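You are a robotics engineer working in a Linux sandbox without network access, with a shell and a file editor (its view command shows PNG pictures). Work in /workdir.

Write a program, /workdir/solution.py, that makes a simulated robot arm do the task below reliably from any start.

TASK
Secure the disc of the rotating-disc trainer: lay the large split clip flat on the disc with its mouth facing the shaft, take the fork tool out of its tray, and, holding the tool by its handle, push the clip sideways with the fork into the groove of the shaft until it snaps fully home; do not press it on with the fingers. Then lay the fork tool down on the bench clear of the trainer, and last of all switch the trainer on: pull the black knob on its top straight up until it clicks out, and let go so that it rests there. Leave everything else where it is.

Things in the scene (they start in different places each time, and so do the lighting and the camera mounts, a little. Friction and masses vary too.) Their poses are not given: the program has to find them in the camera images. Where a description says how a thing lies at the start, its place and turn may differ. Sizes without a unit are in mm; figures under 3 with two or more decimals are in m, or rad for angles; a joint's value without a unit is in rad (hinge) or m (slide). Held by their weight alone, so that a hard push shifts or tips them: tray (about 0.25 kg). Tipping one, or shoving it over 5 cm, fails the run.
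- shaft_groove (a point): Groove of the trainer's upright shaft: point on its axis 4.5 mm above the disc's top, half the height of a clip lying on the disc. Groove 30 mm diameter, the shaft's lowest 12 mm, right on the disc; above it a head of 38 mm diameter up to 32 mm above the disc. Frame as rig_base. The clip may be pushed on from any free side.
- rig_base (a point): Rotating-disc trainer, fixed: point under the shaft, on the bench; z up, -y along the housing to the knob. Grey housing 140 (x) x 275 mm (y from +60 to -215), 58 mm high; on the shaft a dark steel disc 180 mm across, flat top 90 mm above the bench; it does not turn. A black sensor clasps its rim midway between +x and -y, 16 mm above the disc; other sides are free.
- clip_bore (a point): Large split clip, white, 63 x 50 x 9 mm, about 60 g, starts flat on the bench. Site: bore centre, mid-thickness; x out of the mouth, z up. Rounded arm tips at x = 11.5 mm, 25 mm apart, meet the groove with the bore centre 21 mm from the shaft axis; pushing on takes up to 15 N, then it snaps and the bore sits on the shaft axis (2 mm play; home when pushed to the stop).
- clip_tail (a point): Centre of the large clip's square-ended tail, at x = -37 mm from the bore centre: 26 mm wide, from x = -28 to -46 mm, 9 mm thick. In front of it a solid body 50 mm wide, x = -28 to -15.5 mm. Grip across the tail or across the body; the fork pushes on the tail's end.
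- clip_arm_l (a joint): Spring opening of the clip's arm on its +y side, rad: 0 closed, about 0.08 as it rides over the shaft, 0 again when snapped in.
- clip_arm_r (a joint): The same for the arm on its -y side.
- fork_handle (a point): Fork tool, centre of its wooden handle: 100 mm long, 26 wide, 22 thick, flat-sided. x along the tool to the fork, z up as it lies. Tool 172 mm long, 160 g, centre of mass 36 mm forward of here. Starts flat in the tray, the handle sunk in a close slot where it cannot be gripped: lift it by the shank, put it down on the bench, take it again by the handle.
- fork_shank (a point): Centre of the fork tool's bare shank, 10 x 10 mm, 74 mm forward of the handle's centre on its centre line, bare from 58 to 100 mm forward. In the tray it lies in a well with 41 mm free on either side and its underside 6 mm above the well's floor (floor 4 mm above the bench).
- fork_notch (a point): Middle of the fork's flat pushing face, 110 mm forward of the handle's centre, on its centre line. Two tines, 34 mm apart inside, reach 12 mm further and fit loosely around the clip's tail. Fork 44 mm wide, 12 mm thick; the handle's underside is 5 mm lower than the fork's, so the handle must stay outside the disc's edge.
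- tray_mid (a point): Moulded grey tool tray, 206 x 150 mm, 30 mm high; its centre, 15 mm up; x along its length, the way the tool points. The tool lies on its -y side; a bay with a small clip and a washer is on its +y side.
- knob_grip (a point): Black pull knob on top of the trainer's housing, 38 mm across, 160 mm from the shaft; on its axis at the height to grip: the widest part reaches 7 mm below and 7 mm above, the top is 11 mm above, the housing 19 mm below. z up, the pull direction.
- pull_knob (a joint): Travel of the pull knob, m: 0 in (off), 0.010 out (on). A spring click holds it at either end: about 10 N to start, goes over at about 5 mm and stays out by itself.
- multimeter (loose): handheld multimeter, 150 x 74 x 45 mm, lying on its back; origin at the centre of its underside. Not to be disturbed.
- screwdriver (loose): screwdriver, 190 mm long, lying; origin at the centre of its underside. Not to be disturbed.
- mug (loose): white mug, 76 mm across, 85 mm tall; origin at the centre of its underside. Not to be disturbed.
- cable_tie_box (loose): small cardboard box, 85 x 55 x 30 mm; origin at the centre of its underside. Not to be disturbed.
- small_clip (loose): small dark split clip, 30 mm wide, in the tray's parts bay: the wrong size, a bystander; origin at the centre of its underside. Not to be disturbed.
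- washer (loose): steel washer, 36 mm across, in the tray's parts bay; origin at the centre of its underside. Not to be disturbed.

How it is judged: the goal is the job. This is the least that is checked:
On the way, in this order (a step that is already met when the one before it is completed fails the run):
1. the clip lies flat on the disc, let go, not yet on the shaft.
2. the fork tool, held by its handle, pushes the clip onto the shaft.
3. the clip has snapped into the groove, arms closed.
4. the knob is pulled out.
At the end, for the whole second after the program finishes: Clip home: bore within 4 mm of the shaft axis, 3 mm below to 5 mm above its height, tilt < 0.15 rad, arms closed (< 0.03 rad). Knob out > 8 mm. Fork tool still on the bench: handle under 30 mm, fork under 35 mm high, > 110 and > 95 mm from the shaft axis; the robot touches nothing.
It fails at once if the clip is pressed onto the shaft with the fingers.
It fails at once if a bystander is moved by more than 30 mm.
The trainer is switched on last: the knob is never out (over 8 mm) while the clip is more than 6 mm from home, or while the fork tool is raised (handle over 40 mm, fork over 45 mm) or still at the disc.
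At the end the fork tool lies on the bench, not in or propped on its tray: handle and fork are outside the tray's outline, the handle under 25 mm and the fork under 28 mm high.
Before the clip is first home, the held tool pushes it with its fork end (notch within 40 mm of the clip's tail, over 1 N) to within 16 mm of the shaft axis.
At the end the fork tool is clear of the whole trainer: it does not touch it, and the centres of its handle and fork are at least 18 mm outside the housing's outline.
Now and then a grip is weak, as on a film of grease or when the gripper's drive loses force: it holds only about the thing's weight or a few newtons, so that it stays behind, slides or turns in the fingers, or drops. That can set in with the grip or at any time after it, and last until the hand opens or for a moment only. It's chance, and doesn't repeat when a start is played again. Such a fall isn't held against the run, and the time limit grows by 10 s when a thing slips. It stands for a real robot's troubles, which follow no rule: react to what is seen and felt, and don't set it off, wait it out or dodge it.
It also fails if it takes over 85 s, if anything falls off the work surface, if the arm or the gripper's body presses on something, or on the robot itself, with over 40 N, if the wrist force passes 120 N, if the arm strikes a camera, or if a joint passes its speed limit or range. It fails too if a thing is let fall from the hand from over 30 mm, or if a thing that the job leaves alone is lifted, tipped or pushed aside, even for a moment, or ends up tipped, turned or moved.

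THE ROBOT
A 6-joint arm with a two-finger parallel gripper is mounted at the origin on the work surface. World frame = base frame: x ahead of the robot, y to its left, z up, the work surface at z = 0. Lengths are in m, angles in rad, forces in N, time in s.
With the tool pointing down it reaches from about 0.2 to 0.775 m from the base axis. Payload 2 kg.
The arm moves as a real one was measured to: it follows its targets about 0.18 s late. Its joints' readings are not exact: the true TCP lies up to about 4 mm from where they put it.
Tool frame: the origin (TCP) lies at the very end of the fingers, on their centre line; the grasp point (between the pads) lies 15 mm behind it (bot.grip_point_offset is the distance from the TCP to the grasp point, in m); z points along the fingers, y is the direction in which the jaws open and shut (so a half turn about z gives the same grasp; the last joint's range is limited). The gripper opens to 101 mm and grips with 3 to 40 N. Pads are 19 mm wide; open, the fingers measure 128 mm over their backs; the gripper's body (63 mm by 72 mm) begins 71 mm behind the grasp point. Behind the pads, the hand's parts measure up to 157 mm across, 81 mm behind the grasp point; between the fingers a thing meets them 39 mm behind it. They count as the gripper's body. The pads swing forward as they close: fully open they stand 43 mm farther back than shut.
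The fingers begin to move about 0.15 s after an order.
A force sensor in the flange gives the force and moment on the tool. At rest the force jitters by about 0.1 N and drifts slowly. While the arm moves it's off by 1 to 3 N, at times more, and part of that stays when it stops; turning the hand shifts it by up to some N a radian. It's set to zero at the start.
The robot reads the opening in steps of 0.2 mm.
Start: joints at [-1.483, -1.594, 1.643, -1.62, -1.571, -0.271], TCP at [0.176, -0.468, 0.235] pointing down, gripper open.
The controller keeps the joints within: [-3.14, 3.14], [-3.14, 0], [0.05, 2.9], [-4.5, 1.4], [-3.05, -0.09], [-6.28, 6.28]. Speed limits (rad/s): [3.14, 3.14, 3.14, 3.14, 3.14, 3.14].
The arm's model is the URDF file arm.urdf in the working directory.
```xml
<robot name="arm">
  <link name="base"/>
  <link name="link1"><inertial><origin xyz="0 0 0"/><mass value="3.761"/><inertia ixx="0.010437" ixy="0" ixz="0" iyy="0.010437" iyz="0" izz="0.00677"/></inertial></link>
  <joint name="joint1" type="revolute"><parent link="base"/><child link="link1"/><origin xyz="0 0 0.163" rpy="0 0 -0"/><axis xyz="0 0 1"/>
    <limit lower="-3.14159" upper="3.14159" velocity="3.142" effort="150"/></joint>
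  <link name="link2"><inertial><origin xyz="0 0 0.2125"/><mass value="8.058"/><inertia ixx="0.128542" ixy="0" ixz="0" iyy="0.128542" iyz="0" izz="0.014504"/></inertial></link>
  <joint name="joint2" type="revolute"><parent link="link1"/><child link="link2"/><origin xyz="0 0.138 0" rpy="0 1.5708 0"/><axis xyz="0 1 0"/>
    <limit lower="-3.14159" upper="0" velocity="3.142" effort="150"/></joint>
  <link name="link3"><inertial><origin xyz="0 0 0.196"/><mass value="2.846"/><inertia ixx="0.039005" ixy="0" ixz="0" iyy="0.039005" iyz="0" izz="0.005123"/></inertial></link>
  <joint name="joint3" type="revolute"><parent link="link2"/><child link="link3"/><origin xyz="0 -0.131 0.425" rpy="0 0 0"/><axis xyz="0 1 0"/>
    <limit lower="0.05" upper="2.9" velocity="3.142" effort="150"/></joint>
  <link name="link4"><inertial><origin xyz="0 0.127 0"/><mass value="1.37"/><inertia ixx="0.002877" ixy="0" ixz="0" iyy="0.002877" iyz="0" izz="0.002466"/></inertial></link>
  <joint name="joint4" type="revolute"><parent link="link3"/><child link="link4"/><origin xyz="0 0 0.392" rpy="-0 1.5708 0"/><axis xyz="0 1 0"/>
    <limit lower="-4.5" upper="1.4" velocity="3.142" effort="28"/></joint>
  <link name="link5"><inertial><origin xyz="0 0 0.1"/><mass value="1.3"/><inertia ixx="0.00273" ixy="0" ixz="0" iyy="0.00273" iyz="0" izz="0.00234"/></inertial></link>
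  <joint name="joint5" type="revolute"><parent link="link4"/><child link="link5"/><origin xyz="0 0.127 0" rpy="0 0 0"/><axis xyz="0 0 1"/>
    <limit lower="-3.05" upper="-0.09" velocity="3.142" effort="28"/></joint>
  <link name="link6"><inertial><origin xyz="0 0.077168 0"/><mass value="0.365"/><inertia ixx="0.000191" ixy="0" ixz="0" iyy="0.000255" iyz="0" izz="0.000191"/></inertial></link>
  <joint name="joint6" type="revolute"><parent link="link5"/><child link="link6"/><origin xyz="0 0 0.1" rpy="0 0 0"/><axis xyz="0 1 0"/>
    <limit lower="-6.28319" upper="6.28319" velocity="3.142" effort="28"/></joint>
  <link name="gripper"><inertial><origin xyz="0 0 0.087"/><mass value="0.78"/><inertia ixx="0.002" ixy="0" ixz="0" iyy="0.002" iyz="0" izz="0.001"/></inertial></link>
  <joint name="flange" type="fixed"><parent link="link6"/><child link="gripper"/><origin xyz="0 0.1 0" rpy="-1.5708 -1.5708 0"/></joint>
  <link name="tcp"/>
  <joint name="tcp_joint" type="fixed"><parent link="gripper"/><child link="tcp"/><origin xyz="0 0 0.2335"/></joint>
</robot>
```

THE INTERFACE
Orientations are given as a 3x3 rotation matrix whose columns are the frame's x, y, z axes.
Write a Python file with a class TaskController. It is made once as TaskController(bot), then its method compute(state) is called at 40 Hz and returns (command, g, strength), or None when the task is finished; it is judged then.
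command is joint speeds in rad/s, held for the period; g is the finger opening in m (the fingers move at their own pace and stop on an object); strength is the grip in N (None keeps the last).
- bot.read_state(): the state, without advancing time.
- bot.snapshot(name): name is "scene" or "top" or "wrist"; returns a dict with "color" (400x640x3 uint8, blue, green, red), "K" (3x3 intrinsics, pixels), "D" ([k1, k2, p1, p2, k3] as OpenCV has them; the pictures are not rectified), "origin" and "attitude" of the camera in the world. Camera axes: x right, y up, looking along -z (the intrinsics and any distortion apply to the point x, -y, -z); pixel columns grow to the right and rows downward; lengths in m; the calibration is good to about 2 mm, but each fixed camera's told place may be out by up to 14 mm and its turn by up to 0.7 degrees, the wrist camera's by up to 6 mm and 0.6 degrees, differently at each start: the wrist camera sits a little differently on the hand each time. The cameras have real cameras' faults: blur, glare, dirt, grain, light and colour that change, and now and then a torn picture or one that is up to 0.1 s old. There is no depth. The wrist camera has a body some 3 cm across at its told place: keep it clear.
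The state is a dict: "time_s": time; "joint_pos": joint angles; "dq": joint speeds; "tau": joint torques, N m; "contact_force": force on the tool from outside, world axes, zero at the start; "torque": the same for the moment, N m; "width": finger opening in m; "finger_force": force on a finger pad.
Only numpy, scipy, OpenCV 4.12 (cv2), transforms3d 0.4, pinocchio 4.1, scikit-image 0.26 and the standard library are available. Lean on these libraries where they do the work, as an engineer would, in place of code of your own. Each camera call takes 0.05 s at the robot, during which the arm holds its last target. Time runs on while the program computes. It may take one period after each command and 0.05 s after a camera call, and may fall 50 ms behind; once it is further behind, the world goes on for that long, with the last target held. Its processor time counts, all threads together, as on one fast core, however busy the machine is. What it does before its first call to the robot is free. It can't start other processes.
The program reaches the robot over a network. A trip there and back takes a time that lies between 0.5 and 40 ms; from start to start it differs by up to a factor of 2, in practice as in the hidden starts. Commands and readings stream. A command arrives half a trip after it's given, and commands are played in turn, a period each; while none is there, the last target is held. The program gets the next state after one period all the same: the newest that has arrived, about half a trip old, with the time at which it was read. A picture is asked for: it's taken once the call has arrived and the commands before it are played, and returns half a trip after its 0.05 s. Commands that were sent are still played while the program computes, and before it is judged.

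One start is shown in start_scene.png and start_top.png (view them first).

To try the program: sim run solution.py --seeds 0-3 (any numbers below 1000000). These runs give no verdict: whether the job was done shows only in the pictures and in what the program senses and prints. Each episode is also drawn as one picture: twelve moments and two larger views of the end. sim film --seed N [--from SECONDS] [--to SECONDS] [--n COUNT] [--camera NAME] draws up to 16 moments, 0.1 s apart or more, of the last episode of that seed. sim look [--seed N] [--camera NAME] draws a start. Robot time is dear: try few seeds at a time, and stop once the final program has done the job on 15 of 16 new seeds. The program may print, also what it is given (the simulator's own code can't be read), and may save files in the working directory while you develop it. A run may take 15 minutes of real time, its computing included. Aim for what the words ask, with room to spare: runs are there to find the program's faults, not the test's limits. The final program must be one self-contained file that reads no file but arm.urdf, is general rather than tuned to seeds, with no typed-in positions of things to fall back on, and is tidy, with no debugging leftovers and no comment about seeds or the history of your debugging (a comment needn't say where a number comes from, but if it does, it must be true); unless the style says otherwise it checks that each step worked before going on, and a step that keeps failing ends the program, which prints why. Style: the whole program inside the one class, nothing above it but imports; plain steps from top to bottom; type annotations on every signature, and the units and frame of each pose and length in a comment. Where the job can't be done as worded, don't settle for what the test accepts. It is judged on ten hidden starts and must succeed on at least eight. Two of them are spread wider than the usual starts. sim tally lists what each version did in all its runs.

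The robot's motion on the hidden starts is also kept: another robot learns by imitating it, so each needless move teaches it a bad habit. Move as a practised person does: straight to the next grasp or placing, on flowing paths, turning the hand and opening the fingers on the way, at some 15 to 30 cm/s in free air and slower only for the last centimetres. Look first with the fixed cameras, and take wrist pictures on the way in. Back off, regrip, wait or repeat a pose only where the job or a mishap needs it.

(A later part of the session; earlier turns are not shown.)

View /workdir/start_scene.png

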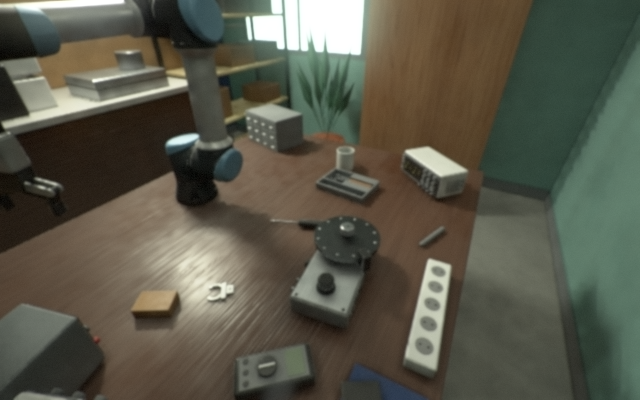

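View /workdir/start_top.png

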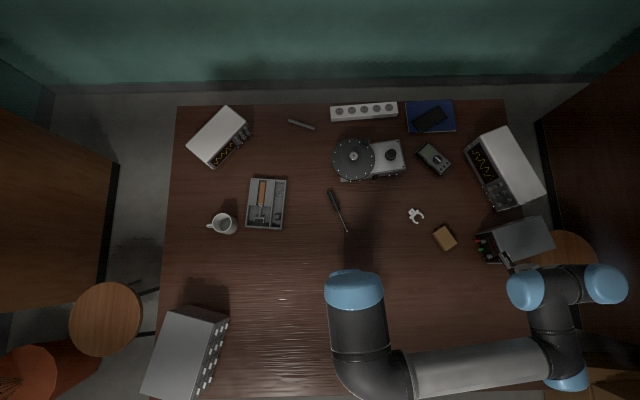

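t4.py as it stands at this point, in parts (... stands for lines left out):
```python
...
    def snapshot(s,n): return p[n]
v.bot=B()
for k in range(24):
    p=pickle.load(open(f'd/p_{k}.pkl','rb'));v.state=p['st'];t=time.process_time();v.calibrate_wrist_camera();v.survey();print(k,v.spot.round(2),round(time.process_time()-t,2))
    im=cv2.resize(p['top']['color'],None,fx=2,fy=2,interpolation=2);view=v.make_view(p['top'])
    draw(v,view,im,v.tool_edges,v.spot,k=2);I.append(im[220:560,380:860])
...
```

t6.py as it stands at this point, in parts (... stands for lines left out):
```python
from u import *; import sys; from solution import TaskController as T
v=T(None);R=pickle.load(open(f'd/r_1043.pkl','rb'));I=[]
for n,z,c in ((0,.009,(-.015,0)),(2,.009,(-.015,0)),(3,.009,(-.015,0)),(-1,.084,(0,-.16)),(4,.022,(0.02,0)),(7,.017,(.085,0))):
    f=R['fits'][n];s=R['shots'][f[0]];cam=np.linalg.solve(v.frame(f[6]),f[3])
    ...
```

```bash
cd /workdir; cp solution.py v1.py; cat > solution.py <<'E'
from collections.abc import Callable, Generator
from typing import Any

import cv2
import numpy as np
import pinocchio as pin
from scipy.optimize import least_squares


class TaskController:
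    """Lays the clip on the disc, pushes it home with the fork tool, lays the tool down, pulls the knob.

    Lengths are in m, angles in rad, forces in N and times in s, unless a comment says otherwise.
    A pose is (x, y, z, yaw) in the world frame, unless a comment says otherwise. The hand always points
    down: its pose is the TCP's, and its yaw is that of the tool frame's x axis, the wrist camera's side.
    A thing's pose is that of the point on its underside below the clip's bore, the centre of the fork
    tool's handle or the trainer's shaft. Whatever takes time is a generator of one command per period.
    """

    class Mishap(Exception):
        """A step went wrong and may be tried again."""

    Steps = Generator[tuple[np.ndarray, float, float], None, Any]

    PERIOD = 0.025  # s
    LAG = 0.22  # s from giving a target to reading that the arm is there
    TRIES = 4

    DISC_TOP, HOUSING_TOP, TRAY_TOP, TRAY_FLOOR = 0.090, 0.058, 0.030, 0.004  # m above the bench
    CLEAR = 0.140  # m above the bench: the TCP clears the trainer and the loose things
    HOUSING = (-0.070, 0.070, -0.215, 0.060)  # m: x from, x to, y from, y to in the trainer's frame
    TRAY = (-0.061, 0.145, -0.046, 0.104)  # m: the same in the frame of the tool in its slot
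    KNOB = (0.0, -0.160, 0.066)  # m in the trainer's frame: where the pads' ends go
    KNOB_WIDTH, KNOB_TRAVEL = 0.038, 0.010  # m
    BODY_GRIP, TAIL_GRIP = (-0.022, 0.050), (-0.042, 0.026)  # m: x in the clip's frame, width there
    SHANK_GRIP, HANDLE_GRIP = (0.071, 0.010), (0.025, 0.026)  # m: x in the tool's frame, width there
    TAIL_END = -0.046  # m: x in the clip's frame
    NOTCH, FORK_UNDERSIDE = 0.110, 0.005  # m: x and z in the tool's frame
    CLIP_START = 0.035  # m from the bore to the shaft axis as the clip is laid down

    GREY, BLUE, RED, WARM = range(4)  # picture channels, mixed from blue, green and red as follows
    CHANNELS = np.array([[1 / 3, 1 / 3, 1 / 3], [1, 0, 0], [0, 0, 1], [-1, 0, 1]], np.float32)
    MAP_CELL, MAP_SIZE = 0.005, (200, 360)  # m; cells along the world's x and y

    def __init__(self, bot: Any) -> None:
        cv2.setNumThreads(1)
        self.bot = bot
        self.model = pin.buildModelFromUrdf("arm.urdf")
        self.data = self.model.createData()
        self.tcp = self.model.getFrameId("tcp")
        self.make_edge_models()

        self.state: dict = {}
        self.joints = np.zeros(6)  # rad: the joint targets sent so far
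        self.goal = np.zeros(4)  # hand pose once all strokes have ended
        self.strokes: list[tuple[float, float, np.ndarray]] = []  # s gone, s in all, change of the hand pose
        self.opening, self.strength = 0.101, 20.0  # m, N: the orders to the fingers
        self.holding = False
        self.held = np.zeros(4)  # pose of the held thing, in the frame of the hand's pose
        self.lost_at: np.ndarray | None = None  # hand pose at which a thing went missing
        self.pressed = False  # whether the force on the hand is over its limit

        self.told_mount = np.eye(4)  # wrist camera as told, in the frame of the hand's pose
        self.mount_error = np.eye(4)  # wrist camera as it really sits, in the told camera's frame
        self.clutter = np.zeros(self.MAP_SIZE[::-1], np.float32)  # 0: bare bench, 1: taken; rows along y
        self.map_corner = np.array([-0.1, -0.9])  # m, world: centre of the map's first cell
        self.clip, self.tool, self.rig = np.zeros(4), np.zeros(4), np.zeros(4)  # poses
        self.tray = np.zeros(4)  # pose of the tool in its slot
        self.regrip_spot, self.rest_spot = np.zeros(4), np.zeros(4)  # poses for the tool on bare bench
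        self.clip_ready = False  # whether the clip is known to lie in line with the shaft
        self.steps = self.job()

    def compute(self, state: dict) -> tuple[np.ndarray, float, float] | None:
        self.state = state
        try:
            return next(self.steps, None)
        except RuntimeError as reason:
            print(f"Stopped at {self.state['time_s']:.1f} s: {reason}.")
            return None

    # ------------------------------------------------------------------ the job

    def job(self) -> Steps:
        self.joints = np.array(self.state["joint_pos"])
        self.goal = self.hand()
        self.calibrate_wrist_camera()
        self.survey()
        yield from self.attempt("lay the clip on the disc", self.lay_clip)
        yield from self.attempt("take the tool out of its tray", self.bring_tool_to_bench)
        yield from self.attempt("push the clip home", self.push_clip)
        yield from self.attempt("lay the tool down", self.bring_tool_to_bench)
        yield from self.attempt("pull the knob", self.pull_knob)
        print(f"Done at {self.state['time_s']:.1f} s.")

    def attempt(self, name: str, step: Callable[[], Steps]) -> Steps:
        """Runs a step until it ends without a mishap. Each step starts from wherever things are."""
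        for _ in range(self.TRIES):
            try:
                return (yield from step())
            except self.Mishap as mishap:
                print(f"At {self.state['time_s']:.1f} s, trying to {name}: {mishap}.")
        raise RuntimeError(f"could not {name} in {self.TRIES} tries")

    def survey(self) -> None:
        """Finds the things with the fixed cameras, and bare places on the bench for the tool."""
        top = self.fixed_view("top")
        self.clip = self.find_on_bench("clip", top, self.clip_edges[::2], 0.0)
        self.rig = self.find_on_bench("trainer", top, self.rig_outline, 0.0)
        self.tray = self.find_on_bench("tray", top, self.tray_edges, self.TRAY_FLOOR)
        self.tool = self.tray.copy()
        self.map_clutter(top)
        pushing = self.ahead(self.clip_home(), self.TAIL_END - self.NOTCH)
        self.regrip_spot = self.free_spot(self.tray, pushing, low=True)
        self.rest_spot = self.free_spot(pushing, self.knob(), low=False)

    def lay_clip(self) -> Steps:
        """Lays the clip on the disc, its mouth a little short of the shaft."""
        yield from self.free_hand()
        if self.lost_at is not None:
            self.clip = yield from self.search_around("clip", self.clip_edges, (0, self.HOUSING_TOP, self.DISC_TOP))
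        along, width = self.clip_grip()
        self.opening = width + 0.012
        self.clip = yield from self.approach("clip", self.clip_edges, self.clip, along)
        self.clip_ready = self.clip_in_line()
        if self.clip_ready:
            return
        yield from self.take(self.clip, along, width, 0.003, 20.0)
        if np.linalg.norm(self.clip[:3] - self.clip_home()[:3]) < 0.032:  # its arms are under the shaft's head
            yield from self.follow(self.stroke(self.ahead(self.goal, -0.02)))

        yield from self.hover(self.hand_for(self.ahead(self.clip_home(), -self.CLIP_START, 0.05)), self.CLEAR)
        view = self.wrist_view()
        rig = self.sight(self.rig_edges, self.rig, 0.035, 0.1, view)
        if rig is None:
            raise RuntimeError("the wrist camera does not show the disc")
        self.move_map(rig)
        held = self.sight_held(self.clip_edges, 0.008, view)
        if held is not None:
            self.held[0] = held[0]
        self.clip = self.ahead(self.clip_home(), -self.CLIP_START)
        yield from self.set_down(self.clip, width + 0.014)

        view = self.wrist_view()
        rig = self.sight(self.rig_edges, self.rig, 0.006, 0.0, view)
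        clip = self.sight(self.clip_edges, self.clip, 0.015, 0.2, view)
        if clip is None:
            self.lost_at = self.hand()
            raise self.Mishap("the clip is not to be seen on the disc")
        self.clip, self.rig = clip, self.rig if rig is None else rig
        self.clip_ready = self.clip_in_line()
        if not self.clip_ready:
            raise self.Mishap("the clip is not in line with the shaft")

    def bring_tool_to_bench(self) -> Steps:
        """Gets the tool to lie flat on the bench, clear of its tray and the trainer."""
        if self.holding and self.state["width"] > 0.012:  # it is held by its handle
            self.stroke(self.ahead(self.goal, -0.02))
            yield from self.follow(0.1)
            self.travel(self.hand_for(self.rest_spot) + [0, 0, 0.025, 0], self.CLEAR - 0.01)
            yield from self.follow(self.time_left() - 0.25)
            yield from self.lay_tool(self.rest_spot)
        yield from self.free_hand()
        if self.lost_at is not None:
            self.tool = yield from self.search_around("tool", self.tool_edges, (0, self.TRAY_TOP / 2, self.TRAY_TOP))
        if self.tool_lies_clear():
            return

        along, width = self.SHANK_GRIP
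        self.opening = 0.064
        self.tool = yield from self.approach("tool", self.tool_edges, self.tool, along)
        self.opening = 0.030
        yield from self.take(self.tool, along, width, 0.0055, 40.0)
        self.stroke(self.goal + [0, 0, 0.042, 0])
        yield from self.follow(self.time_left() + 0.05)
        if self.tool_has_slipped():
            yield from self.set_down(self.tool, 0.030)
            raise self.Mishap("the shank turned in the fingers")
        self.travel(self.hand_for(self.regrip_spot) + [0, 0, 0.035, 0], self.goal[2])
        if (yield from self.follow(self.time_left() - 0.2, side=2.0)):
            raise self.Mishap("the tool caught on something")
        yield from self.lay_tool(self.regrip_spot)
        if not self.tool_lies_clear():
            raise self.Mishap("the tool does not lie clear")

    def push_clip(self) -> Steps:
        """Takes the tool by its handle and pushes the clip along the line from its tail to the shaft."""
        yield from self.bring_tool_to_bench()
        if not self.clip_ready:
            yield from self.lay_clip()
        if self.clip_is_home():
            return
        along, width = self.HANDLE_GRIP
        self.opening = 0.046
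        if np.any(np.abs(self.relative(self.tool, self.goal) - [0.04, 0, 0, 0]) > [0.045, 0.007, 0.02, 0.15]):
            self.tool = yield from self.approach("tool", self.tool_edges, self.tool, along)
        yield from self.take(self.tool, along, width, 0.005, 40.0)

        line = self.push_line()
        gap = -self.relative(line, self.clip)[0]  # m that the clip has to go
        tool_home = self.ahead(line, self.TAIL_END - self.NOTCH, 0.0025 - self.FORK_UNDERSIDE)
        tool_start = self.ahead(tool_home, -max(gap, 0.03) - 0.015)
        yield from self.hover(self.hand_for(tool_start) + [0, 0, 0.035, 0], self.CLEAR - 0.01)
        if self.tool_has_slipped() or self.grip_is_weak():
            raise self.Mishap("the handle is not held fast")
        self.clip_ready = False
        self.stroke(self.hand_for(tool_start), 0.08)
        if (yield from self.follow(self.time_left(), up=10.0)):
            raise self.Mishap("the fork came down on something")

        # The arms ride over the groove from 21 mm before home; a slipping handle shows as a lack of force.
        home, axis = self.hand_for(tool_home), self.frame(line)[:3, 0]
        self.stroke(self.ahead(home, -0.001), 0.035)
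        peak, checked = 0.0, gap < 0.02
        while self.strokes:
            if (yield from self.follow(self.PERIOD, side=28.0)):
                break
            peak = max(peak, -self.side_force() @ axis)
            if not checked and peak < 5.5 and self.relative(home, self.hand())[0] > -0.015:
                checked = True
                if self.tool_has_slipped(0.002):
                    self.halt()
                    break
        else:
            yield from self.follow(0.1)
            yield from self.creep(axis, 0.008, 0.015, 4.0)

        clip = self.sight(self.clip_edges, self.ahead(line, -0.012), 0.025, 0.15)
        if clip is None:
            raise self.Mishap("the clip is not to be seen")
        self.clip = clip
        self.clip_ready = self.clip_in_line()
        if not self.clip_is_home():
            raise self.Mishap(f"the clip stopped {-1000 * self.relative(line, clip)[0]:.0f} mm short")

    def pull_knob(self) -> Steps:
        """Pulls the knob up over its click, lets go, and looks whether it has stayed out."""
        self.holding, self.opening = False, 0.060
        yield from self.hover(self.knob() + [0, 0, 0.06, 0], self.CLEAR)
        rig = self.sight(self.panel_edges, self.rig, 0.006, 0.0)
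        self.rig = self.rig if rig is None else rig
        rest = self.state["contact_force"][2]
        yield from self.take(self.knob(), 0.0, self.KNOB_WIDTH, 0.0, 30.0)
        self.stroke(self.goal + [0, 0, self.KNOB_TRAVEL + 0.0005, 0], 0.02)
        pulls = []
        for _ in range(round((self.time_left() + 0.1) / self.PERIOD)):
            yield from self.tick()
            pulls.append(rest - self.state["contact_force"][2])
        clicked = max(pulls) > 5.0 and pulls[-1] < max(pulls) - 4.0
        yield from self.let_go(0.060)
        yield from self.follow(self.stroke(self.goal + [0, 0, 0.04, 0]) + self.LAG)
        travel = self.sight_knob_travel()
        if not (clicked if travel is None else travel > self.KNOB_TRAVEL / 2):
            raise self.Mishap("the knob stayed in")

    # ------------------------------------------------------------------ where things are and belong

    def clip_home(self) -> np.ndarray:
        """Pose of the clip on the shaft, pushed on from the side opposite the knob."""
        return self.rig + [0, 0, self.DISC_TOP, -np.pi / 2]

    def push_line(self) -> np.ndarray:
        """Pose on the shaft that the clip reaches by a straight push from where its tail is now."""
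        way = self.rig - self.ahead(self.clip, self.TAIL_END)
        return np.r_[self.clip_home()[:3], np.arctan2(way[1], way[0])]

    def knob(self) -> np.ndarray:
        """Pose at which the knob is gripped."""
        return np.r_[(self.frame(self.rig) @ [*self.KNOB, 1])[:3], self.rig[3] - np.pi / 2]

    def clip_in_line(self) -> bool:
        line = self.push_line()
        x, _, z, yaw = self.relative(line, self.clip)
        return -0.046 < x < 0.004 and abs(z) < 0.005 and abs(yaw) < 0.12 and abs(self.relative(
            self.clip_home(), line)[3]) < 0.5

    def clip_is_home(self) -> bool:
        return bool(np.linalg.norm(self.clip[:3] - self.clip_home()[:3]) < 0.004)

    def outside(self, base: np.ndarray, box: tuple[float, ...], pose: np.ndarray) -> float:
        """How far (m) a pose lies outside a box given in the frame of a base pose; 0 within."""
        x, y = self.relative(base, pose)[:2]
        return float(np.hypot(max(box[0] - x, x - box[1], 0), max(box[2] - y, y - box[3], 0)))

    def surface(self, pose: np.ndarray) -> float:
        """Height (m) of the trainer or the bench below a pose."""
        if np.linalg.norm(pose[:2] - self.rig[:2]) < 0.09:
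            return self.DISC_TOP
        return self.HOUSING_TOP if self.outside(self.rig, self.HOUSING, pose) == 0 else 0.0

    def tool_lies_clear(self) -> bool:
        points = [self.ahead(self.tool, along) for along in (-0.04, 0.0, 0.06, self.NOTCH)]
        return self.tool[2] < 0.005 and all(
            self.outside(self.tray, self.TRAY, point) > 0.012 and self.outside(self.rig, self.HOUSING, point) > 0.028
            and np.linalg.norm(point[:2] - self.rig[:2]) > 0.115 for point in points)

    def move_map(self, rig: np.ndarray) -> None:
        """Takes the trainer's pose from the wrist camera, and shifts what the fixed cameras found with it."""
        for place in (self.map_corner, self.tray, self.tool, self.regrip_spot, self.rest_spot):
            place[:2] += rig[:2] - self.rig[:2]
        self.rig = rig

    def box_cells(self, pose: np.ndarray, box: tuple[float, ...]) -> np.ndarray:
        """Map cells at the corners of a box (m) given in a pose's frame."""
        corners = np.array([[box[0], box[2]], [box[1], box[2]], [box[1], box[3]], [box[0], box[3]]])
        world = corners @ self.frame(pose)[:2, :2].T + pose[:2]
        return np.rint((world - self.map_corner) / self.MAP_CELL).astype(np.int32)

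    @staticmethod
    def clutter_within(clutter: np.ndarray, cells: np.ndarray) -> float:
        """Number of taken map cells in the convex hull of some cells."""
        mask = cv2.fillConvexPoly(np.zeros(clutter.shape, np.uint8), cv2.convexHull(cells), 1)
        return cv2.mean(clutter, mask)[0] * cv2.countNonZero(mask)

    def map_clutter(self, top: dict) -> None:
        """Marks all that stands out from the bench around it, and the things whose outlines are known."""
        plan = self.plan_view(top, np.r_[self.map_corner, 0.01], self.MAP_SIZE, self.MAP_CELL)
        for channel in (self.BLUE, self.RED):
            shade = 45 * np.log(cv2.GaussianBlur(plan[..., channel], (0, 0), 1.0) + 20)
            contrast = np.abs(shade - cv2.medianBlur(np.rint(shade).astype(np.uint8), 13))
            self.clutter = np.maximum(self.clutter, contrast / max(6 * np.median(contrast), 4.0) - 1).clip(0, 1)
        screwdriver, _ = self.search(top, self.screwdriver_edges, np.array([0.47, 0, 0, 0]), (0.25, 0.4), np.pi, 0.005)
        for pose, box, taken in ((self.clip, (-0.056, 0.027, -0.035, 0.035), 0),
                                 (screwdriver, (-0.1, 0.1, -0.012, 0.012), 1), (self.tray, self.TRAY, 1),
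                                 (self.rig, (-0.085, 0.07, -0.215, 0.06), 1), (self.rig, (-0.09, 0.09, -0.07, 0.09), 1)):
            cv2.fillConvexPoly(self.clutter, self.box_cells(pose, box), taken)

    def free_spot(self, start: np.ndarray, then: np.ndarray, low: bool) -> np.ndarray:
        """Tool pose on bare bench with room for the hand, by a short way between two poses.

        If the tool gets there low over the bench, the way from the start has to be clear as well.
        """
        room, body = (-0.075, 0.147, -0.06, 0.06), (-0.06, 0.13, -0.04, 0.04)  # m, boxes in the tool's frame
        rows, columns = np.mgrid[:self.MAP_SIZE[1]:2, :self.MAP_SIZE[0]:2].reshape(2, -1)
        places = self.map_corner + np.c_[columns, rows] * self.MAP_CELL
        ways = np.linalg.norm(places - start[:2], axis=1) + 0.7 * np.linalg.norm(places - then[:2], axis=1)
        spots, costs = [], []
        for yaw in start[3] + np.linspace(-1, 1, 9) * (0.8 if low else np.pi / 2):
            centre = np.r_[self.map_corner + 35 * self.MAP_CELL, 0, yaw]
            kernel = cv2.fillConvexPoly(np.zeros((71, 71), np.float32), self.box_cells(centre, room), 1)
            taken = cv2.filter2D(self.clutter, -1, kernel)[rows, columns]
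            reach = np.linalg.norm(places + 0.05 * np.array([np.cos(yaw), np.sin(yaw)]), axis=1)
            turns = abs(yaw - start[3]) + 0.7 * abs(self.wrap(then[3] - yaw))
            spots.append(np.c_[places, np.tile([0, yaw], (len(places), 1))])
            costs.append(np.where((reach > 0.28) & (reach < 0.69), ways + 0.08 * turns + 0.05 * taken, np.inf))
        spots, costs = np.concatenate(spots), np.concatenate(costs)
        best = np.argsort(costs)[:300]
        if low:
            in_the_way = cv2.fillConvexPoly(self.clutter.copy(), self.box_cells(
                self.tray, tuple(np.add(self.TRAY, [-0.02, 0.02, -0.02, 0.02]))), 0)
            for index in best:
                swept = np.r_[self.box_cells(start, body), self.box_cells(spots[index], body)]
                costs[index] += 0.02 * self.clutter_within(in_the_way, swept)
        return spots[best[np.argmin(costs[best])]]

    def clip_grip(self) -> tuple[float, float]:
        """Across the body, where the clip balances, unless the hand has more room at the tail."""
        body, tail = (self.clutter_within(self.clutter, self.box_cells(
            self.clip, (along - 0.017, along + 0.017, -width / 2 - 0.038, width / 2 + 0.038)))
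            for along, width in (self.BODY_GRIP, self.TAIL_GRIP))
        return self.TAIL_GRIP if tail < body - 2 else self.BODY_GRIP

    # ------------------------------------------------------------------ handling

    def hand_for(self, pose: np.ndarray) -> np.ndarray:
        """Hand pose that puts the held thing at a pose."""
        return self.ahead(pose, -self.held[0], -self.held[2])

    @staticmethod
    def pads_back(width: float) -> float:
        """How far (m) the pads' ends stand behind the TCP at an opening (m), as if on 55 mm links."""
        shut = 0.058  # sine of the links' angle when the fingers are shut
        return 0.055 * (np.sqrt(1 - shut ** 2) - np.sqrt(1 - (shut + width / 0.110) ** 2))

    def grip_is_weak(self) -> bool:
        return self.state["finger_force"] < 0.5 * self.strength

    def approach(self, name: str, edges: np.ndarray, guess: np.ndarray, along: float) -> Steps:
        """Comes down over a place on a thing's x axis (m) and returns the thing's pose as seen from there."""
        yield from self.hover(self.ahead(guess, along, 0.075), self.CLEAR)
        pose = self.sight(edges, guess, 0.04, 0.3)
        if pose is None:
            self.lost_at = self.hand()
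            raise self.Mishap(f"the {name} is not where it was")
        return pose

    def take(self, pose: np.ndarray, along: float, width: float, above: float, strength: float) -> Steps:
        """Grips a thing at a place on its x axis, with the pads' ends a little above its underside (all m)."""
        grip = self.ahead(pose, along, above - self.pads_back(width))
        unsure = 0.022 if self.TRAY_FLOOR < pose[2] < 2 * self.TRAY_TOP - 0.005 else 0.0  # m: it is propped up
        across = self.stroke(np.r_[grip[:2], self.goal[2], grip[3]])
        self.stroke(grip + [0, 0, unsure, 0], 0.1, least=across + 0.25 if self.goal[2] > grip[2] + 0.02 else 0.0)
        if (yield from self.follow(self.time_left(), up=12.0)):
            self.lost_at = self.hand()
            raise self.Mishap("the fingers came down on something")
        if unsure:
            yield from self.follow(self.LAG)
            if (yield from self.creep(np.array([0, 0, -1.0]), unsure, 0.011, 4.0)):
                yield from self.follow(self.stroke(self.goal + [0, 0, 0.004, 0]))
        for _ in range(2):
            yield from self.close(width - 0.012 if width > 0.03 else 0.0, strength)
            if abs(self.state["width"] - width) > 0.005:
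                break
            if not self.grip_is_weak():
                self.holding = True
                self.held = np.array([-along, 0, pose[2] - self.goal[2], 0])
                return
            yield from self.let_go(width + 0.012)
        yield from self.let_go(width + 0.014)
        raise self.Mishap("the fingers got no hold")

    def close(self, opening: float, strength: float) -> Steps:
        """Closes the fingers towards an opening (m) until they grip or stop."""
        self.opening, self.strength = opening, strength
        widths = []
        while len(widths) < 40:
            yield from self.tick()
            widths.append(self.state["width"])
            stopped = len(widths) > 16 and np.ptp(widths[-4:]) < 0.0003
            if stopped or self.state["finger_force"] > 0.7 * strength:
                return

    def let_go(self, opening: float) -> Steps:
        """Opens the fingers to a width (m) and waits until they are off the thing."""
        self.opening, self.holding = opening, False
        free = min(self.state["width"] + 0.004, opening - 0.002)
        for _ in range(40):
            yield from self.tick()
            if self.state["width"] > free:
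                return
        raise RuntimeError("the fingers do not open")

    def set_down(self, pose: np.ndarray, opening: float) -> Steps:
        """Lowers the held thing to a pose until it is felt to rest, and opens the fingers to a width (m)."""
        hand = self.hand_for(pose)
        across = self.stroke(np.r_[hand[:2], self.goal[2], hand[3]])
        self.stroke(hand + [0, 0, 0.002, 0], 0.08, least=across + 0.25)
        if (yield from self.follow(self.time_left() + 0.05, up=10.0)):
            # It hangs low or askew: loosely held, it settles flat on the way down.
            self.strength = 5.0
            yield from self.follow(0.2)
            yield from self.follow(self.stroke(hand + [0, 0, 0.004, 0], 0.02) + 0.1, up=20.0)
        yield from self.creep(np.array([0, 0, -1.0]), 0.007, 0.008, 3.0)
        yield from self.let_go(opening)

    def lay_tool(self, spot: np.ndarray) -> Steps:
        """Sets the tool down on a spot and sees how it lies."""
        yield from self.set_down(spot, 0.046)
        tool = self.sight(self.tool_edges, spot, 0.025, 0.1)
        if tool is None:
            self.lost_at = self.hand()
            raise self.Mishap("the tool does not lie where it was put")
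        self.tool = tool

    def free_hand(self) -> Steps:
        """After a mishap: sets whatever is still in the hand down on the spot."""
        if self.holding:
            lowest = max(self.surface(self.goal), self.TRAY_TOP) + 0.012
            yield from self.follow(self.stroke(np.r_[self.goal[:2], min(self.goal[2], lowest), self.goal[3]], 0.1), up=10.0)
            yield from self.follow(self.LAG)
            yield from self.creep(np.array([0, 0, -1.0]), 0.05, 0.011, 8.0)
            yield from self.let_go(self.state["width"] + 0.016)
            self.lost_at = self.hand()

    # ------------------------------------------------------------------ motion

    @staticmethod
    def frame(pose: np.ndarray) -> np.ndarray:
        """4x4 transform of a pose."""
        c, s = np.cos(pose[3]), np.sin(pose[3])
        return np.array([[c, -s, 0, pose[0]], [s, c, 0, pose[1]], [0, 0, 1, pose[2]], [0, 0, 0, 1]])

    @staticmethod
    def ahead(pose: np.ndarray, along: float, up: float = 0.0) -> np.ndarray:
        """A pose shifted along its own x axis and upward (m)."""
        return pose + [along * np.cos(pose[3]), along * np.sin(pose[3]), up, 0]

    @staticmethod
    def wrap(angle: float) -> float:
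        return (angle + np.pi) % (2 * np.pi) - np.pi

    def relative(self, base: np.ndarray, pose: np.ndarray) -> np.ndarray:
        """A pose in the frame of a base pose."""
        return np.r_[(pose[:3] - base[:3]) @ self.frame(base)[:3, :3], self.wrap(pose[3] - base[3])]

    def hand(self) -> np.ndarray:
        """Hand pose by the joints' readings."""
        pin.framesForwardKinematics(self.model, self.data, np.array(self.state["joint_pos"]))
        tcp = self.data.oMf[self.tcp]
        yaw = np.arctan2(tcp.rotation[1, 0], tcp.rotation[0, 0])
        return np.r_[tcp.translation, self.goal[3] + self.wrap(yaw - self.goal[3])]

    def side_force(self) -> np.ndarray:
        """Level force at the fingertips (N, world axes), from the moment: it is the quieter reading."""
        lever = 0.32  # m
        return np.cross([0, 0, 1], self.state["torque"]) / lever

    def target(self) -> np.ndarray:
        """Hand pose to be sent now: the goal, less what the strokes have yet to cover."""
        return self.goal - sum(change * (1 + np.cos(np.pi * max(gone, 0) / duration)) / 2
                               for gone, duration, change in self.strokes)

    def tick(self) -> Steps:
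        """Advances the strokes by one period, sends the joint speeds for that, and watches grip and force."""
        self.strokes = [(gone + self.PERIOD, duration, change) for gone, duration, change in self.strokes
                        if gone + self.PERIOD < duration]
        target = self.target()
        attitude = self.frame(target)[:3, :3] * [1, -1, -1]
        joints = self.joints.copy()
        for _ in range(2):
            jacobian = pin.computeFrameJacobian(self.model, self.data, joints, self.tcp, pin.LOCAL_WORLD_ALIGNED)
            pin.framesForwardKinematics(self.model, self.data, joints)
            tcp = self.data.oMf[self.tcp]
            error = np.r_[target[:3] - tcp.translation, pin.log3(attitude @ tcp.rotation.T)]
            joints += np.linalg.solve(jacobian, error)
        joints = joints.clip(self.model.lowerPositionLimit + 0.05, self.model.upperPositionLimit - 0.05)
        speeds = (joints - self.joints) / self.PERIOD
        speeds /= max(1.0, np.abs(speeds).max() / 2.6)  # rad/s
        self.joints += speeds * self.PERIOD
        yield speeds, self.opening, self.strength

        if self.holding and self.state["width"] < self.opening + 0.002:
            self.halt()
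            self.holding, self.lost_at = False, self.hand()
            raise self.Mishap("it slipped out of the fingers")
        was_pressed, self.pressed = self.pressed, np.linalg.norm(self.state["contact_force"]) > 60.0
        if self.pressed and not was_pressed:
            self.goal, self.strokes = self.hand(), []
            raise self.Mishap("the hand met something hard")

    def halt(self) -> None:
        self.goal, self.strokes = self.target(), []

    def plan(self, pose: np.ndarray, speed: float) -> tuple[np.ndarray, float]:
        """Change of the hand pose from the goal to a pose, and the time (s) it takes at a mean speed (m/s)."""
        change = pose - self.goal
        change[3] = self.wrap(change[3])
        swing = np.arctan2(pose[1], pose[0]) - np.arctan2(self.goal[1], self.goal[0])
        last_joint = self.joints[5] + swing - change[3]
        if abs(last_joint) > 5.8 and abs(change[3]) > 0.5:
            change[3] += np.sign(last_joint) * 2 * np.pi
        distance, turn = np.linalg.norm(change[:3]), abs(swing - change[3])
        return change, max(distance / speed, 2 * np.sqrt(distance), turn / 1.45, 0.7 * np.sqrt(turn), 0.1)

    def stroke(self, pose: np.ndarray, speed: float = 0.2, least: float = 0.0, delay: float = 0.0) -> float:
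        """Adds a smooth stroke to a hand pose, blended with those under way. Returns its duration (s)."""
        change, duration = self.plan(pose, speed)
        duration = max(duration, least)
        self.strokes.append((-delay, duration, change))
        self.goal = self.goal + change
        return duration

    def time_left(self) -> float:
        return max([duration - gone for gone, duration, _ in self.strokes], default=0.0)

    def travel(self, pose: np.ndarray, height: float) -> None:
        """Adds the strokes of an arc to a hand pose that crosses at a height (m) or more."""
        delay = 0.0
        if self.goal[2] < height:
            delay = 0.55 * self.stroke(np.r_[self.goal[:2], height, self.goal[3]])
        across = self.stroke(np.r_[pose[:2], max(height, pose[2]), pose[3]], delay=delay)
        down = self.plan(pose, 0.2)[1]
        self.stroke(pose, delay=delay + max(across - 0.8 * down, 0.6 * across))

    def hover(self, pose: np.ndarray, height: float) -> Steps:
        """Travels to a hand pose and returns as the hand sinks slowly on from there, steady for a picture."""
        self.travel(pose, height)
        arrival = self.time_left()
        self.stroke(self.goal - [0, 0, 0.015, 0], least=0.8, delay=max(arrival - 0.25, 0.0))
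        yield from self.follow(arrival + 0.15)

    def follow(self, duration: float, up: float = np.inf, side: float = np.inf) -> Steps:
        """Lets the strokes run for a time (s). Stops and returns True at an upward or a level force (N)."""
        for _ in range(round(duration / self.PERIOD)):
            yield from self.tick()
            if self.state["contact_force"][2] > up or np.linalg.norm(self.side_force()) > side:
                self.goal, self.strokes = self.hand(), []
                return True
        return False

    def creep(self, direction: np.ndarray, distance: float, speed: float, force: float) -> Steps:
        """Feels its way up to a distance (m) along a world direction. Returns True if a force (N) stops it."""
        rest = min(self.state["contact_force"][2], 1.0)
        for count in range(round((distance / speed + self.LAG) / self.PERIOD)):
            if count * speed * self.PERIOD < distance:
                self.goal[:3] += direction * speed * self.PERIOD
            yield from self.tick()
            if -direction @ (self.side_force() + [0, 0, self.state["contact_force"][2] - rest]) > force:
                self.halt()
                self.goal[:3] += direction * ((self.hand() - self.goal)[:3] @ direction - 0.0002)
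                return True
        return False

    # ------------------------------------------------------------------ looking

    def calibrate_wrist_camera(self) -> None:
        """Finds how the wrist camera really sits on the hand, from the outline of the open fingers."""
        def camera_at(error: np.ndarray) -> np.ndarray:
            return self.told_mount @ pin.exp6(error).homogeneous

        errors = []
        for _ in range(6):
            view = self.make_view(self.bot.snapshot("wrist"))
            self.told_mount = np.linalg.solve(self.frame(self.hand()), view["camera"])
            spread = np.repeat([0.002, 0.0015], 3)  # m and rad
            error, quality = self.fit(view, self.finger_edges, camera_at, np.zeros(6), spread, (20, 14, 8, 4, 3, 2))
            if quality > 0.6:
                errors.append(error)
            if len(errors) == 2:
                self.mount_error = pin.exp6(np.mean(errors, axis=0)).homogeneous
                return
        raise RuntimeError("the wrist camera does not show the fingers")

    def make_view(self, shot: dict) -> dict:
        """A picture's channels, intrinsics and camera frame (in the world; x right, y down, z ahead)."""
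        camera = np.eye(4)
        camera[:3, :3], camera[:3, 3] = np.array(shot["attitude"]) * [1, -1, -1], shot["origin"]
        image = cv2.transform(cv2.GaussianBlur(shot["color"].astype(np.float32), (5, 5), 0.8), self.CHANNELS)
        return {"image": image, "K": np.array(shot["K"]), "D": np.array(shot["D"]), "camera": camera}

    def fixed_view(self, name: str) -> dict:
        """The median of three pictures, which is rid of tears and of some grain."""
        a, b, c = (self.bot.snapshot(name) for _ in range(3))
        low, high = np.minimum(a["color"], b["color"]), np.maximum(a["color"], b["color"])
        return self.make_view({**a, "color": c["color"].clip(low, high)})

    def wrist_view(self) -> dict:
        """A wrist picture with its true camera frame, in the world and on the hand, and a mask of the hand."""
        view = self.make_view(self.bot.snapshot("wrist"))
        self.state = self.bot.read_state()
        view["camera"] = view["camera"] @ self.mount_error
        view["on_hand"] = self.told_mount @ self.mount_error
        half = self.state["width"] / 2
        finger = np.array([  # m in the frame of the hand's pose, with z from the pads' ends
            [0.01, half + 0.015, 0], [0.01, half - 0.001, 0], [-0.01, half - 0.001, 0], [-0.01, half - 0.001, 0.022],
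            [0.01, 0, 0.08], [0.01, 0, 0.12], [0.01, half + 0.03, 0.12], [0.01, half + 0.03, 0.045],
            [0.01, half + 0.015, 0.03]]) + [0, 0, self.pads_back(2 * half) - 0.001]
        view["hand"] = np.zeros(view["image"].shape[:2], np.uint8)
        for side in (1, -1):
            pixels = self.project(view, view["on_hand"], finger * [1, side, 1])
            cv2.fillPoly(view["hand"], [pixels.astype(np.int32)], 1)
        return view

    def find_on_bench(self, name: str, top: dict, edges: np.ndarray, height: float) -> np.ndarray:
        """Pose of a thing at a height (m) anywhere in the arm's reach, from above or else from the side."""
        for camera in ("top", "scene"):
            view = top if camera == "top" else self.fixed_view(camera)
            pose, _ = self.search(view, edges, np.array([0.47, 0, height, 0]), (0.3, 0.58), np.pi, 0.004)
            pose, score = self.search(view, edges, pose, (0.015, 0.015), 0.2, 0.002)
            if score > 0.42:
                return pose
        raise RuntimeError(f"the {name} is not to be seen")

    def sight(self, edges: np.ndarray, guess: np.ndarray, reach: float, turn: float,
              view: dict | None = None) -> np.ndarray | None:
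        """Pose of a thing within a reach (m) and a turn (rad) of a guess; None if three pictures lack it."""
        best, best_quality = None, 0.36
        for _ in range(3):
            view = view or self.wrist_view()
            pose, _ = self.search(view, edges[::2], guess, (reach, reach), turn, 0.002)
            pose, quality = self.refine(view, edges, pose)
            if quality > best_quality:
                best, best_quality = pose, quality
            if quality > 0.5:
                break
            view = None
        return best

    def sight_held(self, edges: np.ndarray, reach: float, view: dict, height_spread: float = 0.0) -> np.ndarray | None:
        """Pose of the held thing in the frame of the hand's pose, within a reach (m) of where it was."""
        view = {**view, "camera": view["on_hand"]}
        pose, _ = self.search(view, edges, self.held, (reach, 0.002), 0.0, 0.001)
        pose, quality = self.refine(view, edges, pose, height_spread)
        return pose if quality > 0.4 else None

    def tool_has_slipped(self, slide: float = 0.005) -> bool:
        """Whether the fork has slid (m) or tipped in the hand. Notes how far ahead of the hand it is."""
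        for _ in range(2):
            held = self.sight_held(self.fork_edges, 0.025, self.wrist_view(), 0.005)
            if held is not None and abs(held[0] - self.held[0]) < slide and abs(held[2] - self.held[2]) < 0.006:
                self.held[0] = held[0]
                return False
        if held is not None:
            self.held[0] = held[0]
        return True

    def sight_knob_travel(self) -> float | None:
        """How far (m) the knob stands out; None if the pictures do not tell."""
        for _ in range(3):
            view = self.wrist_view()
            rig, quality = self.refine(view, self.panel_edges, self.rig)
            fits = [self.refine(view, self.knob_edges, rig + [0, 0, travel, 0], 0.003, 0.0003)
                    for travel in (0.0, self.KNOB_TRAVEL)]
            worse, better = sorted(range(2), key=[fits[0][1], fits[1][1]].__getitem__)
            if quality > 0.4 and fits[better][1] > 0.6:
                return fits[better][0][2]
        return None

    def search_around(self, name: str, edges: np.ndarray, heights: tuple[float, ...]) -> Steps:
        """Looks from higher up for a thing that went missing. It may lie at any of some heights (m)."""
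        self.opening = 0.08
        for along in (0.0, -0.1, 0.1):
            self.travel(np.r_[self.ahead(self.lost_at, along)[:2], 0.18, self.lost_at[3]], 0.18)
            yield from self.follow(self.time_left() + self.LAG)
            view = self.wrist_view()
            best, best_quality = None, 0.45
            for height in heights:
                middle = np.r_[self.goal[:2], height, 0]
                pose, _ = self.search(view, edges[::2], middle, (0.18, 0.18), np.pi, 0.003)
                pose, _ = self.search(view, edges, pose, (0.01, 0.01), 0.12, 0.0015)
                pose, quality = self.refine(view, edges, pose)
                borne = name == "tool" or self.surface(self.ahead(pose, -0.018)) == height
                if borne and quality > best_quality:
                    best, best_quality = pose, quality + (0.1 if height == 0 else 0.0)
            if best is not None:
                self.lost_at = None
                return best
        raise RuntimeError(f"the {name} cannot be found again")

    # ------------------------------------------------------------------ matching edges

    @staticmethod
    def project(view: dict, camera: np.ndarray, points: np.ndarray) -> np.ndarray:
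        """Pixels of points (m) given in the same frame as the camera."""
        local = (points - camera[:3, 3]) @ camera[:3, :3]
        return cv2.projectPoints(local, np.zeros(3), np.zeros(3), view["K"], view["D"])[0][:, 0]

    @staticmethod
    def plan_view(view: dict, corner: np.ndarray, size: tuple[int, int], cell: float) -> np.ndarray:
        """The picture laid on the level plane through a corner (m): columns along x, rows along y."""
        camera = view["camera"]
        to_ray = camera[:3, :3].T @ np.c_[[cell, 0, 0], [0, cell, 0], corner - camera[:3, 3]]
        maps = cv2.initUndistortRectifyMap(view["K"], view["D"], np.linalg.inv(to_ray), np.eye(3), size, cv2.CV_32FC1)
        return cv2.remap(view["image"], *maps, cv2.INTER_LINEAR, borderMode=cv2.BORDER_REPLICATE)

    def search(self, view: dict, edges: np.ndarray, guess: np.ndarray, reach: tuple[float, float],
               turn: float, cell: float) -> tuple[np.ndarray, float]:
        """Best pose on a grid (m) within a reach in x and y (m) and a turn (rad) of a guess, and its score.

        The score, up to 1, is how well the picture's gradients point across the model's edges.
        """
        level = np.median(edges[:, 2])
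        eye = view["camera"][:3, 3] - guess[:3]
        radius = np.linalg.norm(edges[:, :2], axis=1)
        border = int((radius.max() + np.ptp(edges[:, 2])) / cell) + 2
        half = np.ceil(np.array(reach) / cell).astype(int)
        corner = np.r_[guess[:2] - (half + border) * cell, guess[2] + level]
        plan = self.plan_view(view, corner, tuple((2 * (half + border) + 1).tolist()), cell)
        responses = {}
        for channel, sign in np.unique(edges[:, 7:], axis=0).astype(int).tolist():
            layer = cv2.GaussianBlur(plan[..., channel], (5, 5), 0.7)
            gx, gy = cv2.Sobel(layer, -1, 1, 0, scale=1 / 8), cv2.Sobel(layer, -1, 0, 1, scale=1 / 8)
            size = cv2.magnitude(gx, gy)
            size += 3 * np.median(size[::3, ::3]) + 1
            gx, gy = gx / size, gy / size
            for k in range(16):
                rise = cv2.addWeighted(gx, np.cos(k * np.pi / 8), gy, np.sin(k * np.pi / 8), 0)
                responses[channel, sign, k] = rise * -sign if sign else np.abs(rise) - 0.1
        best, best_score = guess, -np.inf
        columns, rows = 2 * half + 1
        shrink = (eye[2] - level) / (eye[2] - edges[:, 2:3])
        count = int(turn * radius.mean() / cell / 1.3)
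        for yaw in guess[3] + np.arange(-count, count + 1) * turn / max(count, 1):
            turned = edges[:, :2] @ self.frame(np.array([0, 0, 0, yaw]))[:2, :2].T
            cells = np.rint((eye[:2] + (turned - eye[:2]) * shrink) / cell) + border
            outward = np.rint((np.arctan2(-edges[:, 3], edges[:, 4]) + yaw) * 8 / np.pi) % 16
            score = np.zeros((rows, columns), np.float32)
            for u, v, channel, sign, k in np.c_[cells.clip(0, 2 * border), edges[:, 7:], outward].astype(int).tolist():
                score += responses[channel, sign, k][v:v + rows, u:u + columns]
            _, top, _, place = cv2.minMaxLoc(score)
            if top > best_score:
                best, best_score = np.r_[guess[:2] + (place - half) * cell, guess[2], yaw], top
        return best, best_score / len(edges)

    def match_edges(self, view: dict, camera: np.ndarray, edges: np.ndarray, span: int) -> tuple[np.ndarray, ...]:
        """Looks a span (pixels) to either side of each visible edge point for the edge in the picture.

        Returns the points (m, model frame), the pixels found, the edges' normals in the picture, and weights.
        """
        points = edges[:, :3].copy()
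        to_eye = camera[:3, 3] - points
        facing = (to_eye[:, 0] * edges[:, 4] - to_eye[:, 1] * edges[:, 3] > 0.1 * to_eye[:, 2]) & (edges[:, 6] > 0)
        points[facing, 2] -= edges[facing, 6]  # a wall that faces the camera ends at its foot
        pixels = self.project(view, camera, points)
        along = self.project(view, camera, points + 0.001 * edges[:, 3:6]) - pixels
        normal = along[:, ::-1] * [-1, 1] / np.linalg.norm(along, axis=1, keepdims=True)
        steps = np.arange(-span - 1, span + 1.01, 0.5)
        samples = (pixels[:, None] + steps[:, None] * normal[:, None]).astype(np.float32)
        profile = cv2.remap(view["image"], samples, None, cv2.INTER_LINEAR, borderMode=cv2.BORDER_REPLICATE)
        fall = profile[:, :-2] - profile[:, 2:]
        index = np.arange(len(edges))
        signed = fall[index, :, edges[:, 7].astype(int)] * edges[:, 8:]
        fall = np.where(edges[:, 8:] == 0, np.abs(fall).max(axis=2), signed)
        peak = (fall[:, 1:-1] >= fall[:, :-2]) & (fall[:, 1:-1] > fall[:, 2:])
        k = 1 + np.argmax(fall[:, 1:-1] * peak * np.exp(-(steps[2:-2] / span) ** 2), axis=1)
        before, top, after = fall[index, k - 1], fall[index, k], fall[index, k + 1]
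        offset = steps[k + 1] + 0.25 * ((after - before) / np.maximum(2 * top - before - after, 1e-6)).clip(-1, 1)
        weight = np.clip(top / 6, 0, 1) * peak[index, k - 1] * np.where(facing, 0.5, 1)
        seen = np.all((pixels > 4) & (pixels < np.array(view["image"].shape[1::-1]) - 5), axis=1)
        if "hand" in view:
            seen[seen] = view["hand"][tuple(pixels[seen, ::-1].astype(int).T)] == 0
        return points[seen], (pixels + offset[:, None] * normal)[seen], normal[seen], weight[seen]

    def fit(self, view: dict, edges: np.ndarray, camera_at: Callable[[np.ndarray], np.ndarray], start: np.ndarray,
            spread: np.ndarray, spans: tuple[int, ...]) -> tuple[np.ndarray, float]:
        """Fits the numbers that place the camera in a model's frame, each expected within a spread of its start.

        Returns them, and the share of the visible edge points that then lie on an edge in the picture.
        """
        def gaps(x: np.ndarray) -> np.ndarray:
            return np.sum((self.project(view, camera_at(start + x * spread), points) - found) * normal, axis=1)

        def residuals(x: np.ndarray) -> np.ndarray:
            return np.r_[gaps(x) * weight, x * 0.5]

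        x = np.zeros(len(start))
        for span in spans:
            points, found, normal, weight = self.match_edges(view, camera_at(start + x * spread), edges, span)
            if len(points) < max(12, len(edges) // 5):
                return start, 0.0
            x = least_squares(residuals, x, loss="soft_l1", f_scale=span / 6, max_nfev=4).x
        return start + x * spread, float(np.mean((np.abs(gaps(x)) < 1.2) & (weight > 0.3)))

    def refine(self, view: dict, edges: np.ndarray, pose: np.ndarray, height_spread: float = 0.0,
               spread: float = 0.01) -> tuple[np.ndarray, float]:
        """Fits a thing's pose, its height and place expected within spreads (m). Returns it and its quality."""
        def camera_at(trial: np.ndarray) -> np.ndarray:
            return np.linalg.solve(self.frame(trial), view["camera"])

        return self.fit(view, edges, camera_at, pose, np.array([spread, spread, height_spread, 8 * spread]), (4, 3, 2))

    # ------------------------------------------------------------------ the things' edges

    @staticmethod
    def outline(corners: list | np.ndarray, z: float, step: float, channel: int, sign: int,
                wall: float = 0.0) -> np.ndarray:
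        """Edge points a step apart along a line that has the thing on its left, as the camera sees it.

        Takes mm: the corners are (x, y) at a height z, or (x, y, z), and a wall may drop from the edge.
        The thing is brighter (sign 1) or darker (-1) than its surroundings in a channel, or either (0).
        A row holds: point (m, 3), direction (3), height of the wall (m), channel, sign.
        """
        line = np.array(corners, float)
        if line.shape[1] == 2:
            line = np.c_[line, np.full(len(line), z)]
        rows = []
        for a, b in zip(line[:-1], line[1:]):
            length = np.linalg.norm(b - a)
            count = max(1, round(length / step))
            for share in (np.arange(count) + 0.5) / count:
                rows.append([*(a + share * (b - a)) / 1000, *(b - a) / length, wall / 1000, channel, sign])
        return np.array(rows)

    @staticmethod
    def arc(x: float, y: float, radius: float, count: int, first: float = 0.0, last: float = 360.0) -> np.ndarray:
        """Corners of a number of sides that touch a circle between two angles (degrees); lengths in mm."""
        angle = np.radians(np.linspace(first, last, count + 1))
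        radius /= np.cos((angle[1] - angle[0]) / 2)
        return np.c_[x + radius * np.cos(angle), y + radius * np.sin(angle)]

    @staticmethod
    def mirrored(*parts: np.ndarray) -> np.ndarray:
        """Edge points together with their mirror images in the x axis."""
        half = np.vstack(parts)
        return np.vstack([half, half * [1, -1, 1, -1, 1, -1, 1, 1, 1]])

    def make_edge_models(self) -> None:
        """The things' edges, in mm in the frame of each thing's pose."""
        line, arc = self.outline, self.arc
        grey, blue, red, warm = self.GREY, self.BLUE, self.RED, self.WARM
        self.clip_edges = self.mirrored(
            line([(-16, 25), (-28, 25), (-28, 13), (-46, 13), (-46, 0)], 9, 3, blue, 1, 9),
            line([(14, 21.5), (2.5, 25.5), (-7.5, 24.5), (-13.5, 21.3)], 9, 4, blue, 1, 9),
            line(arc(11.5, 17.3, 5, 4, -160, 40), 9, 9, blue, 1, 9),
            line([(-15.3, 0), (-15.3, 9.5), (-6, 17), (4, 18.2)], 9, 4, blue, 1, 9))

        handle = self.mirrored(line([(45, 12.5), (-45, 12.5)], 23, 5, warm, 1),
                               line([(-50, 10), (-50, 0)], 23, 4, warm, 1), line([(50, 0), (50, 9)], 22, 4, warm, 1))
        self.fork_edges = self.mirrored(
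            line([(110, 0), (110, 17), (122, 17), (122, 22), (100, 22), (100, 5), (60, 5)], 17, 3, grey, 0))
        self.tool_edges = np.vstack([handle, self.fork_edges])
        tray = line([(-61, -46), (145, -46), (145, 104), (-61, 104), (-61, -46)], 26, 16, warm, -1)
        self.tray_edges = np.vstack([handle, tray, self.fork_edges[::5]])
        self.screwdriver_edges = self.mirrored(line([(5, 11), (-95, 11), (-95, 0)], 11, 10, red, -1),
                                               line([(92, 4), (12, 4)], 8, 12, blue, 1))

        housing = line([(-70, -70), (-70, -215), (70, -215), (70, -100)], 55, 12, blue, 1)
        head = line(arc(0, 0, 19, 16), 119, 9, grey, 1)
        rim = line(arc(0, 0, 90, 24, -20, 200), 90, 99, warm, -1)
        rim_over_housing = line(arc(0, 0, 90, 12, 225, 295), 90, 99, grey, -1)
        dots = [line(arc(78 * np.cos(a), 78 * np.sin(a), 3.5, 6), 90, 9, grey, 1) for a in np.arange(12) * np.pi / 6]
        screws = [line(arc(x, -205, 3.7, 8), 58, 9, grey, -1) for x in (-60, 60)]
        knob_ring = line(arc(0, -160, 21, 16, 180, 360), 60, 9, grey, -1)
        self.knob_edges = line(arc(0, -160, 18.5, 17, 15, 165), 84, 9, grey, -1)
        self.rig_outline = np.vstack([housing, head, rim, rim_over_housing, line(arc(0, -160, 20, 16), 75, 9, grey, -1)])
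        self.rig_edges = np.vstack([head, line(arc(0, 0, 3.3, 8), 122, 9, grey, -1), rim, *dots])
        self.panel_edges = np.vstack([housing, knob_ring, *screws])

        # The fully open fingers, in the frame of the hand's pose.
        self.finger_edges = np.vstack([
            line([(8, -64.1, 72), (8, -64.1, 46)], 0, 2, red, -1),
            line([(8, -62, 43.6), (8, -56, 43.6)], 0, 1, red, -1),
            line([(6, -51.3, 43), (-7, -51.3, 43)], 0, 2, red, -1),
            line([(8, -37, 83.9), (8, -13, 89)], 0, 3, red, -1),
            line([(8, 13, 89), (8, 37, 83.9)], 0, 3, red, -1),
            line([(8, 56, 43.6), (8, 62, 43.6)], 0, 1, red, -1),
            line([(8, 64.3, 46), (8, 63.8, 72)], 0, 2, red, -1)])
E
cat > t4.py <<'E'
from u import *; from solution import TaskController as T; import time
I=[]
class B:
    def snapshot(s,n): return p[n]
for k in range(24):
    v=T(B());p=pickle.load(open(f'd/p_{k}.pkl','rb'));v.state=p['st'];t=time.process_time();v.goal=v.hand();v.calibrate_wrist_camera();v.survey();t=time.process_time()-t
    im=cv2.resize(p['top']['color'],None,fx=2,fy=2,interpolation=2);view=v.make_view(p['top']);sc=v.make_view(p['scene']);o=[]
    for e,h,true in((v.clip_edges[::2],0,v.clip),(v.rig_outline,0,v.rig),(v.tray_edges,.004,v.tray)):
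        s0=v.search(view,e,true,(0.015, 0.015), 0.2, 0.002)[1]
        pose,_=v.search(sc,e,np.array([0.47,0,h,0]),(0.3,0.58),np.pi,0.004);pose,s=v.search(sc,e,pose,(0.015, 0.015), 0.2, 0.002)
        w=dict(view,image=view['image'].copy());c=v.project(w,w['camera'],(v.frame(true)@np.r_[e[:,:3].mean(0),1])[None,:3])[0].astype(int);cv2.circle(w['image'],tuple(c.tolist()),14 if e.shape[0]<45 else 40,w['image'][260,280].tolist(),-1)
        p2,_=v.search(w,e,np.array([0.47,0,h,0]),(0.3,0.58),np.pi,0.004);s2=v.search(w,e,p2,(0.015, 0.015), 0.2, 0.002)[1]
        o.append(f'top {s0:.2f} false {s2:.2f} scene {s:.2f} d={np.linalg.norm(pose[:2]-true[:2])*1000:.0f} {v.wrap(pose[3]-true[3]):.2f}|')
    print(k,round(t,2),v.clip_grip(),*o)
    sd,_=v.search(view, v.screwdriver_edges, np.array([0.47, 0, 0, 0]), (0.25, 0.4), np.pi, 0.005)
    draw(v,view,im,v.screwdriver_edges,sd,(0,255,255),k=2);draw(v,view,im,v.tool_edges,v.regrip_spot,k=2);draw(v,view,im,v.tool_edges,v.rest_spot,(255,100,0),k=2);I.append(im[220:560,400:880])
cv2.imwrite('m.png',tile(I,4))
R=pickle.load(open(f'd/r_1043.pkl','rb'));J=[]
for i in (13,14):
    view=v.make_view(R['shots'][i]);view['camera']=view['camera']@R['mount'];im=R['shots'][i]['color'].copy()
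    rig,q=v.refine(view,v.panel_edges,R['rig']);print(rig,q,[v.refine(view,v.knob_edges,rig+[0,0,t,0],.003,.0003) for t in(0,.01)])
    draw(v,view,im,v.panel_edges,rig);draw(v,view,im,v.knob_edges,rig+[0,0,.01*(i-13),0],(0,0,255));J.append(cv2.resize(im[80:330,200:500],None,fx=3,fy=3))
cv2.imwrite('m2.png',np.hstack(J))
E
python t4.py
```

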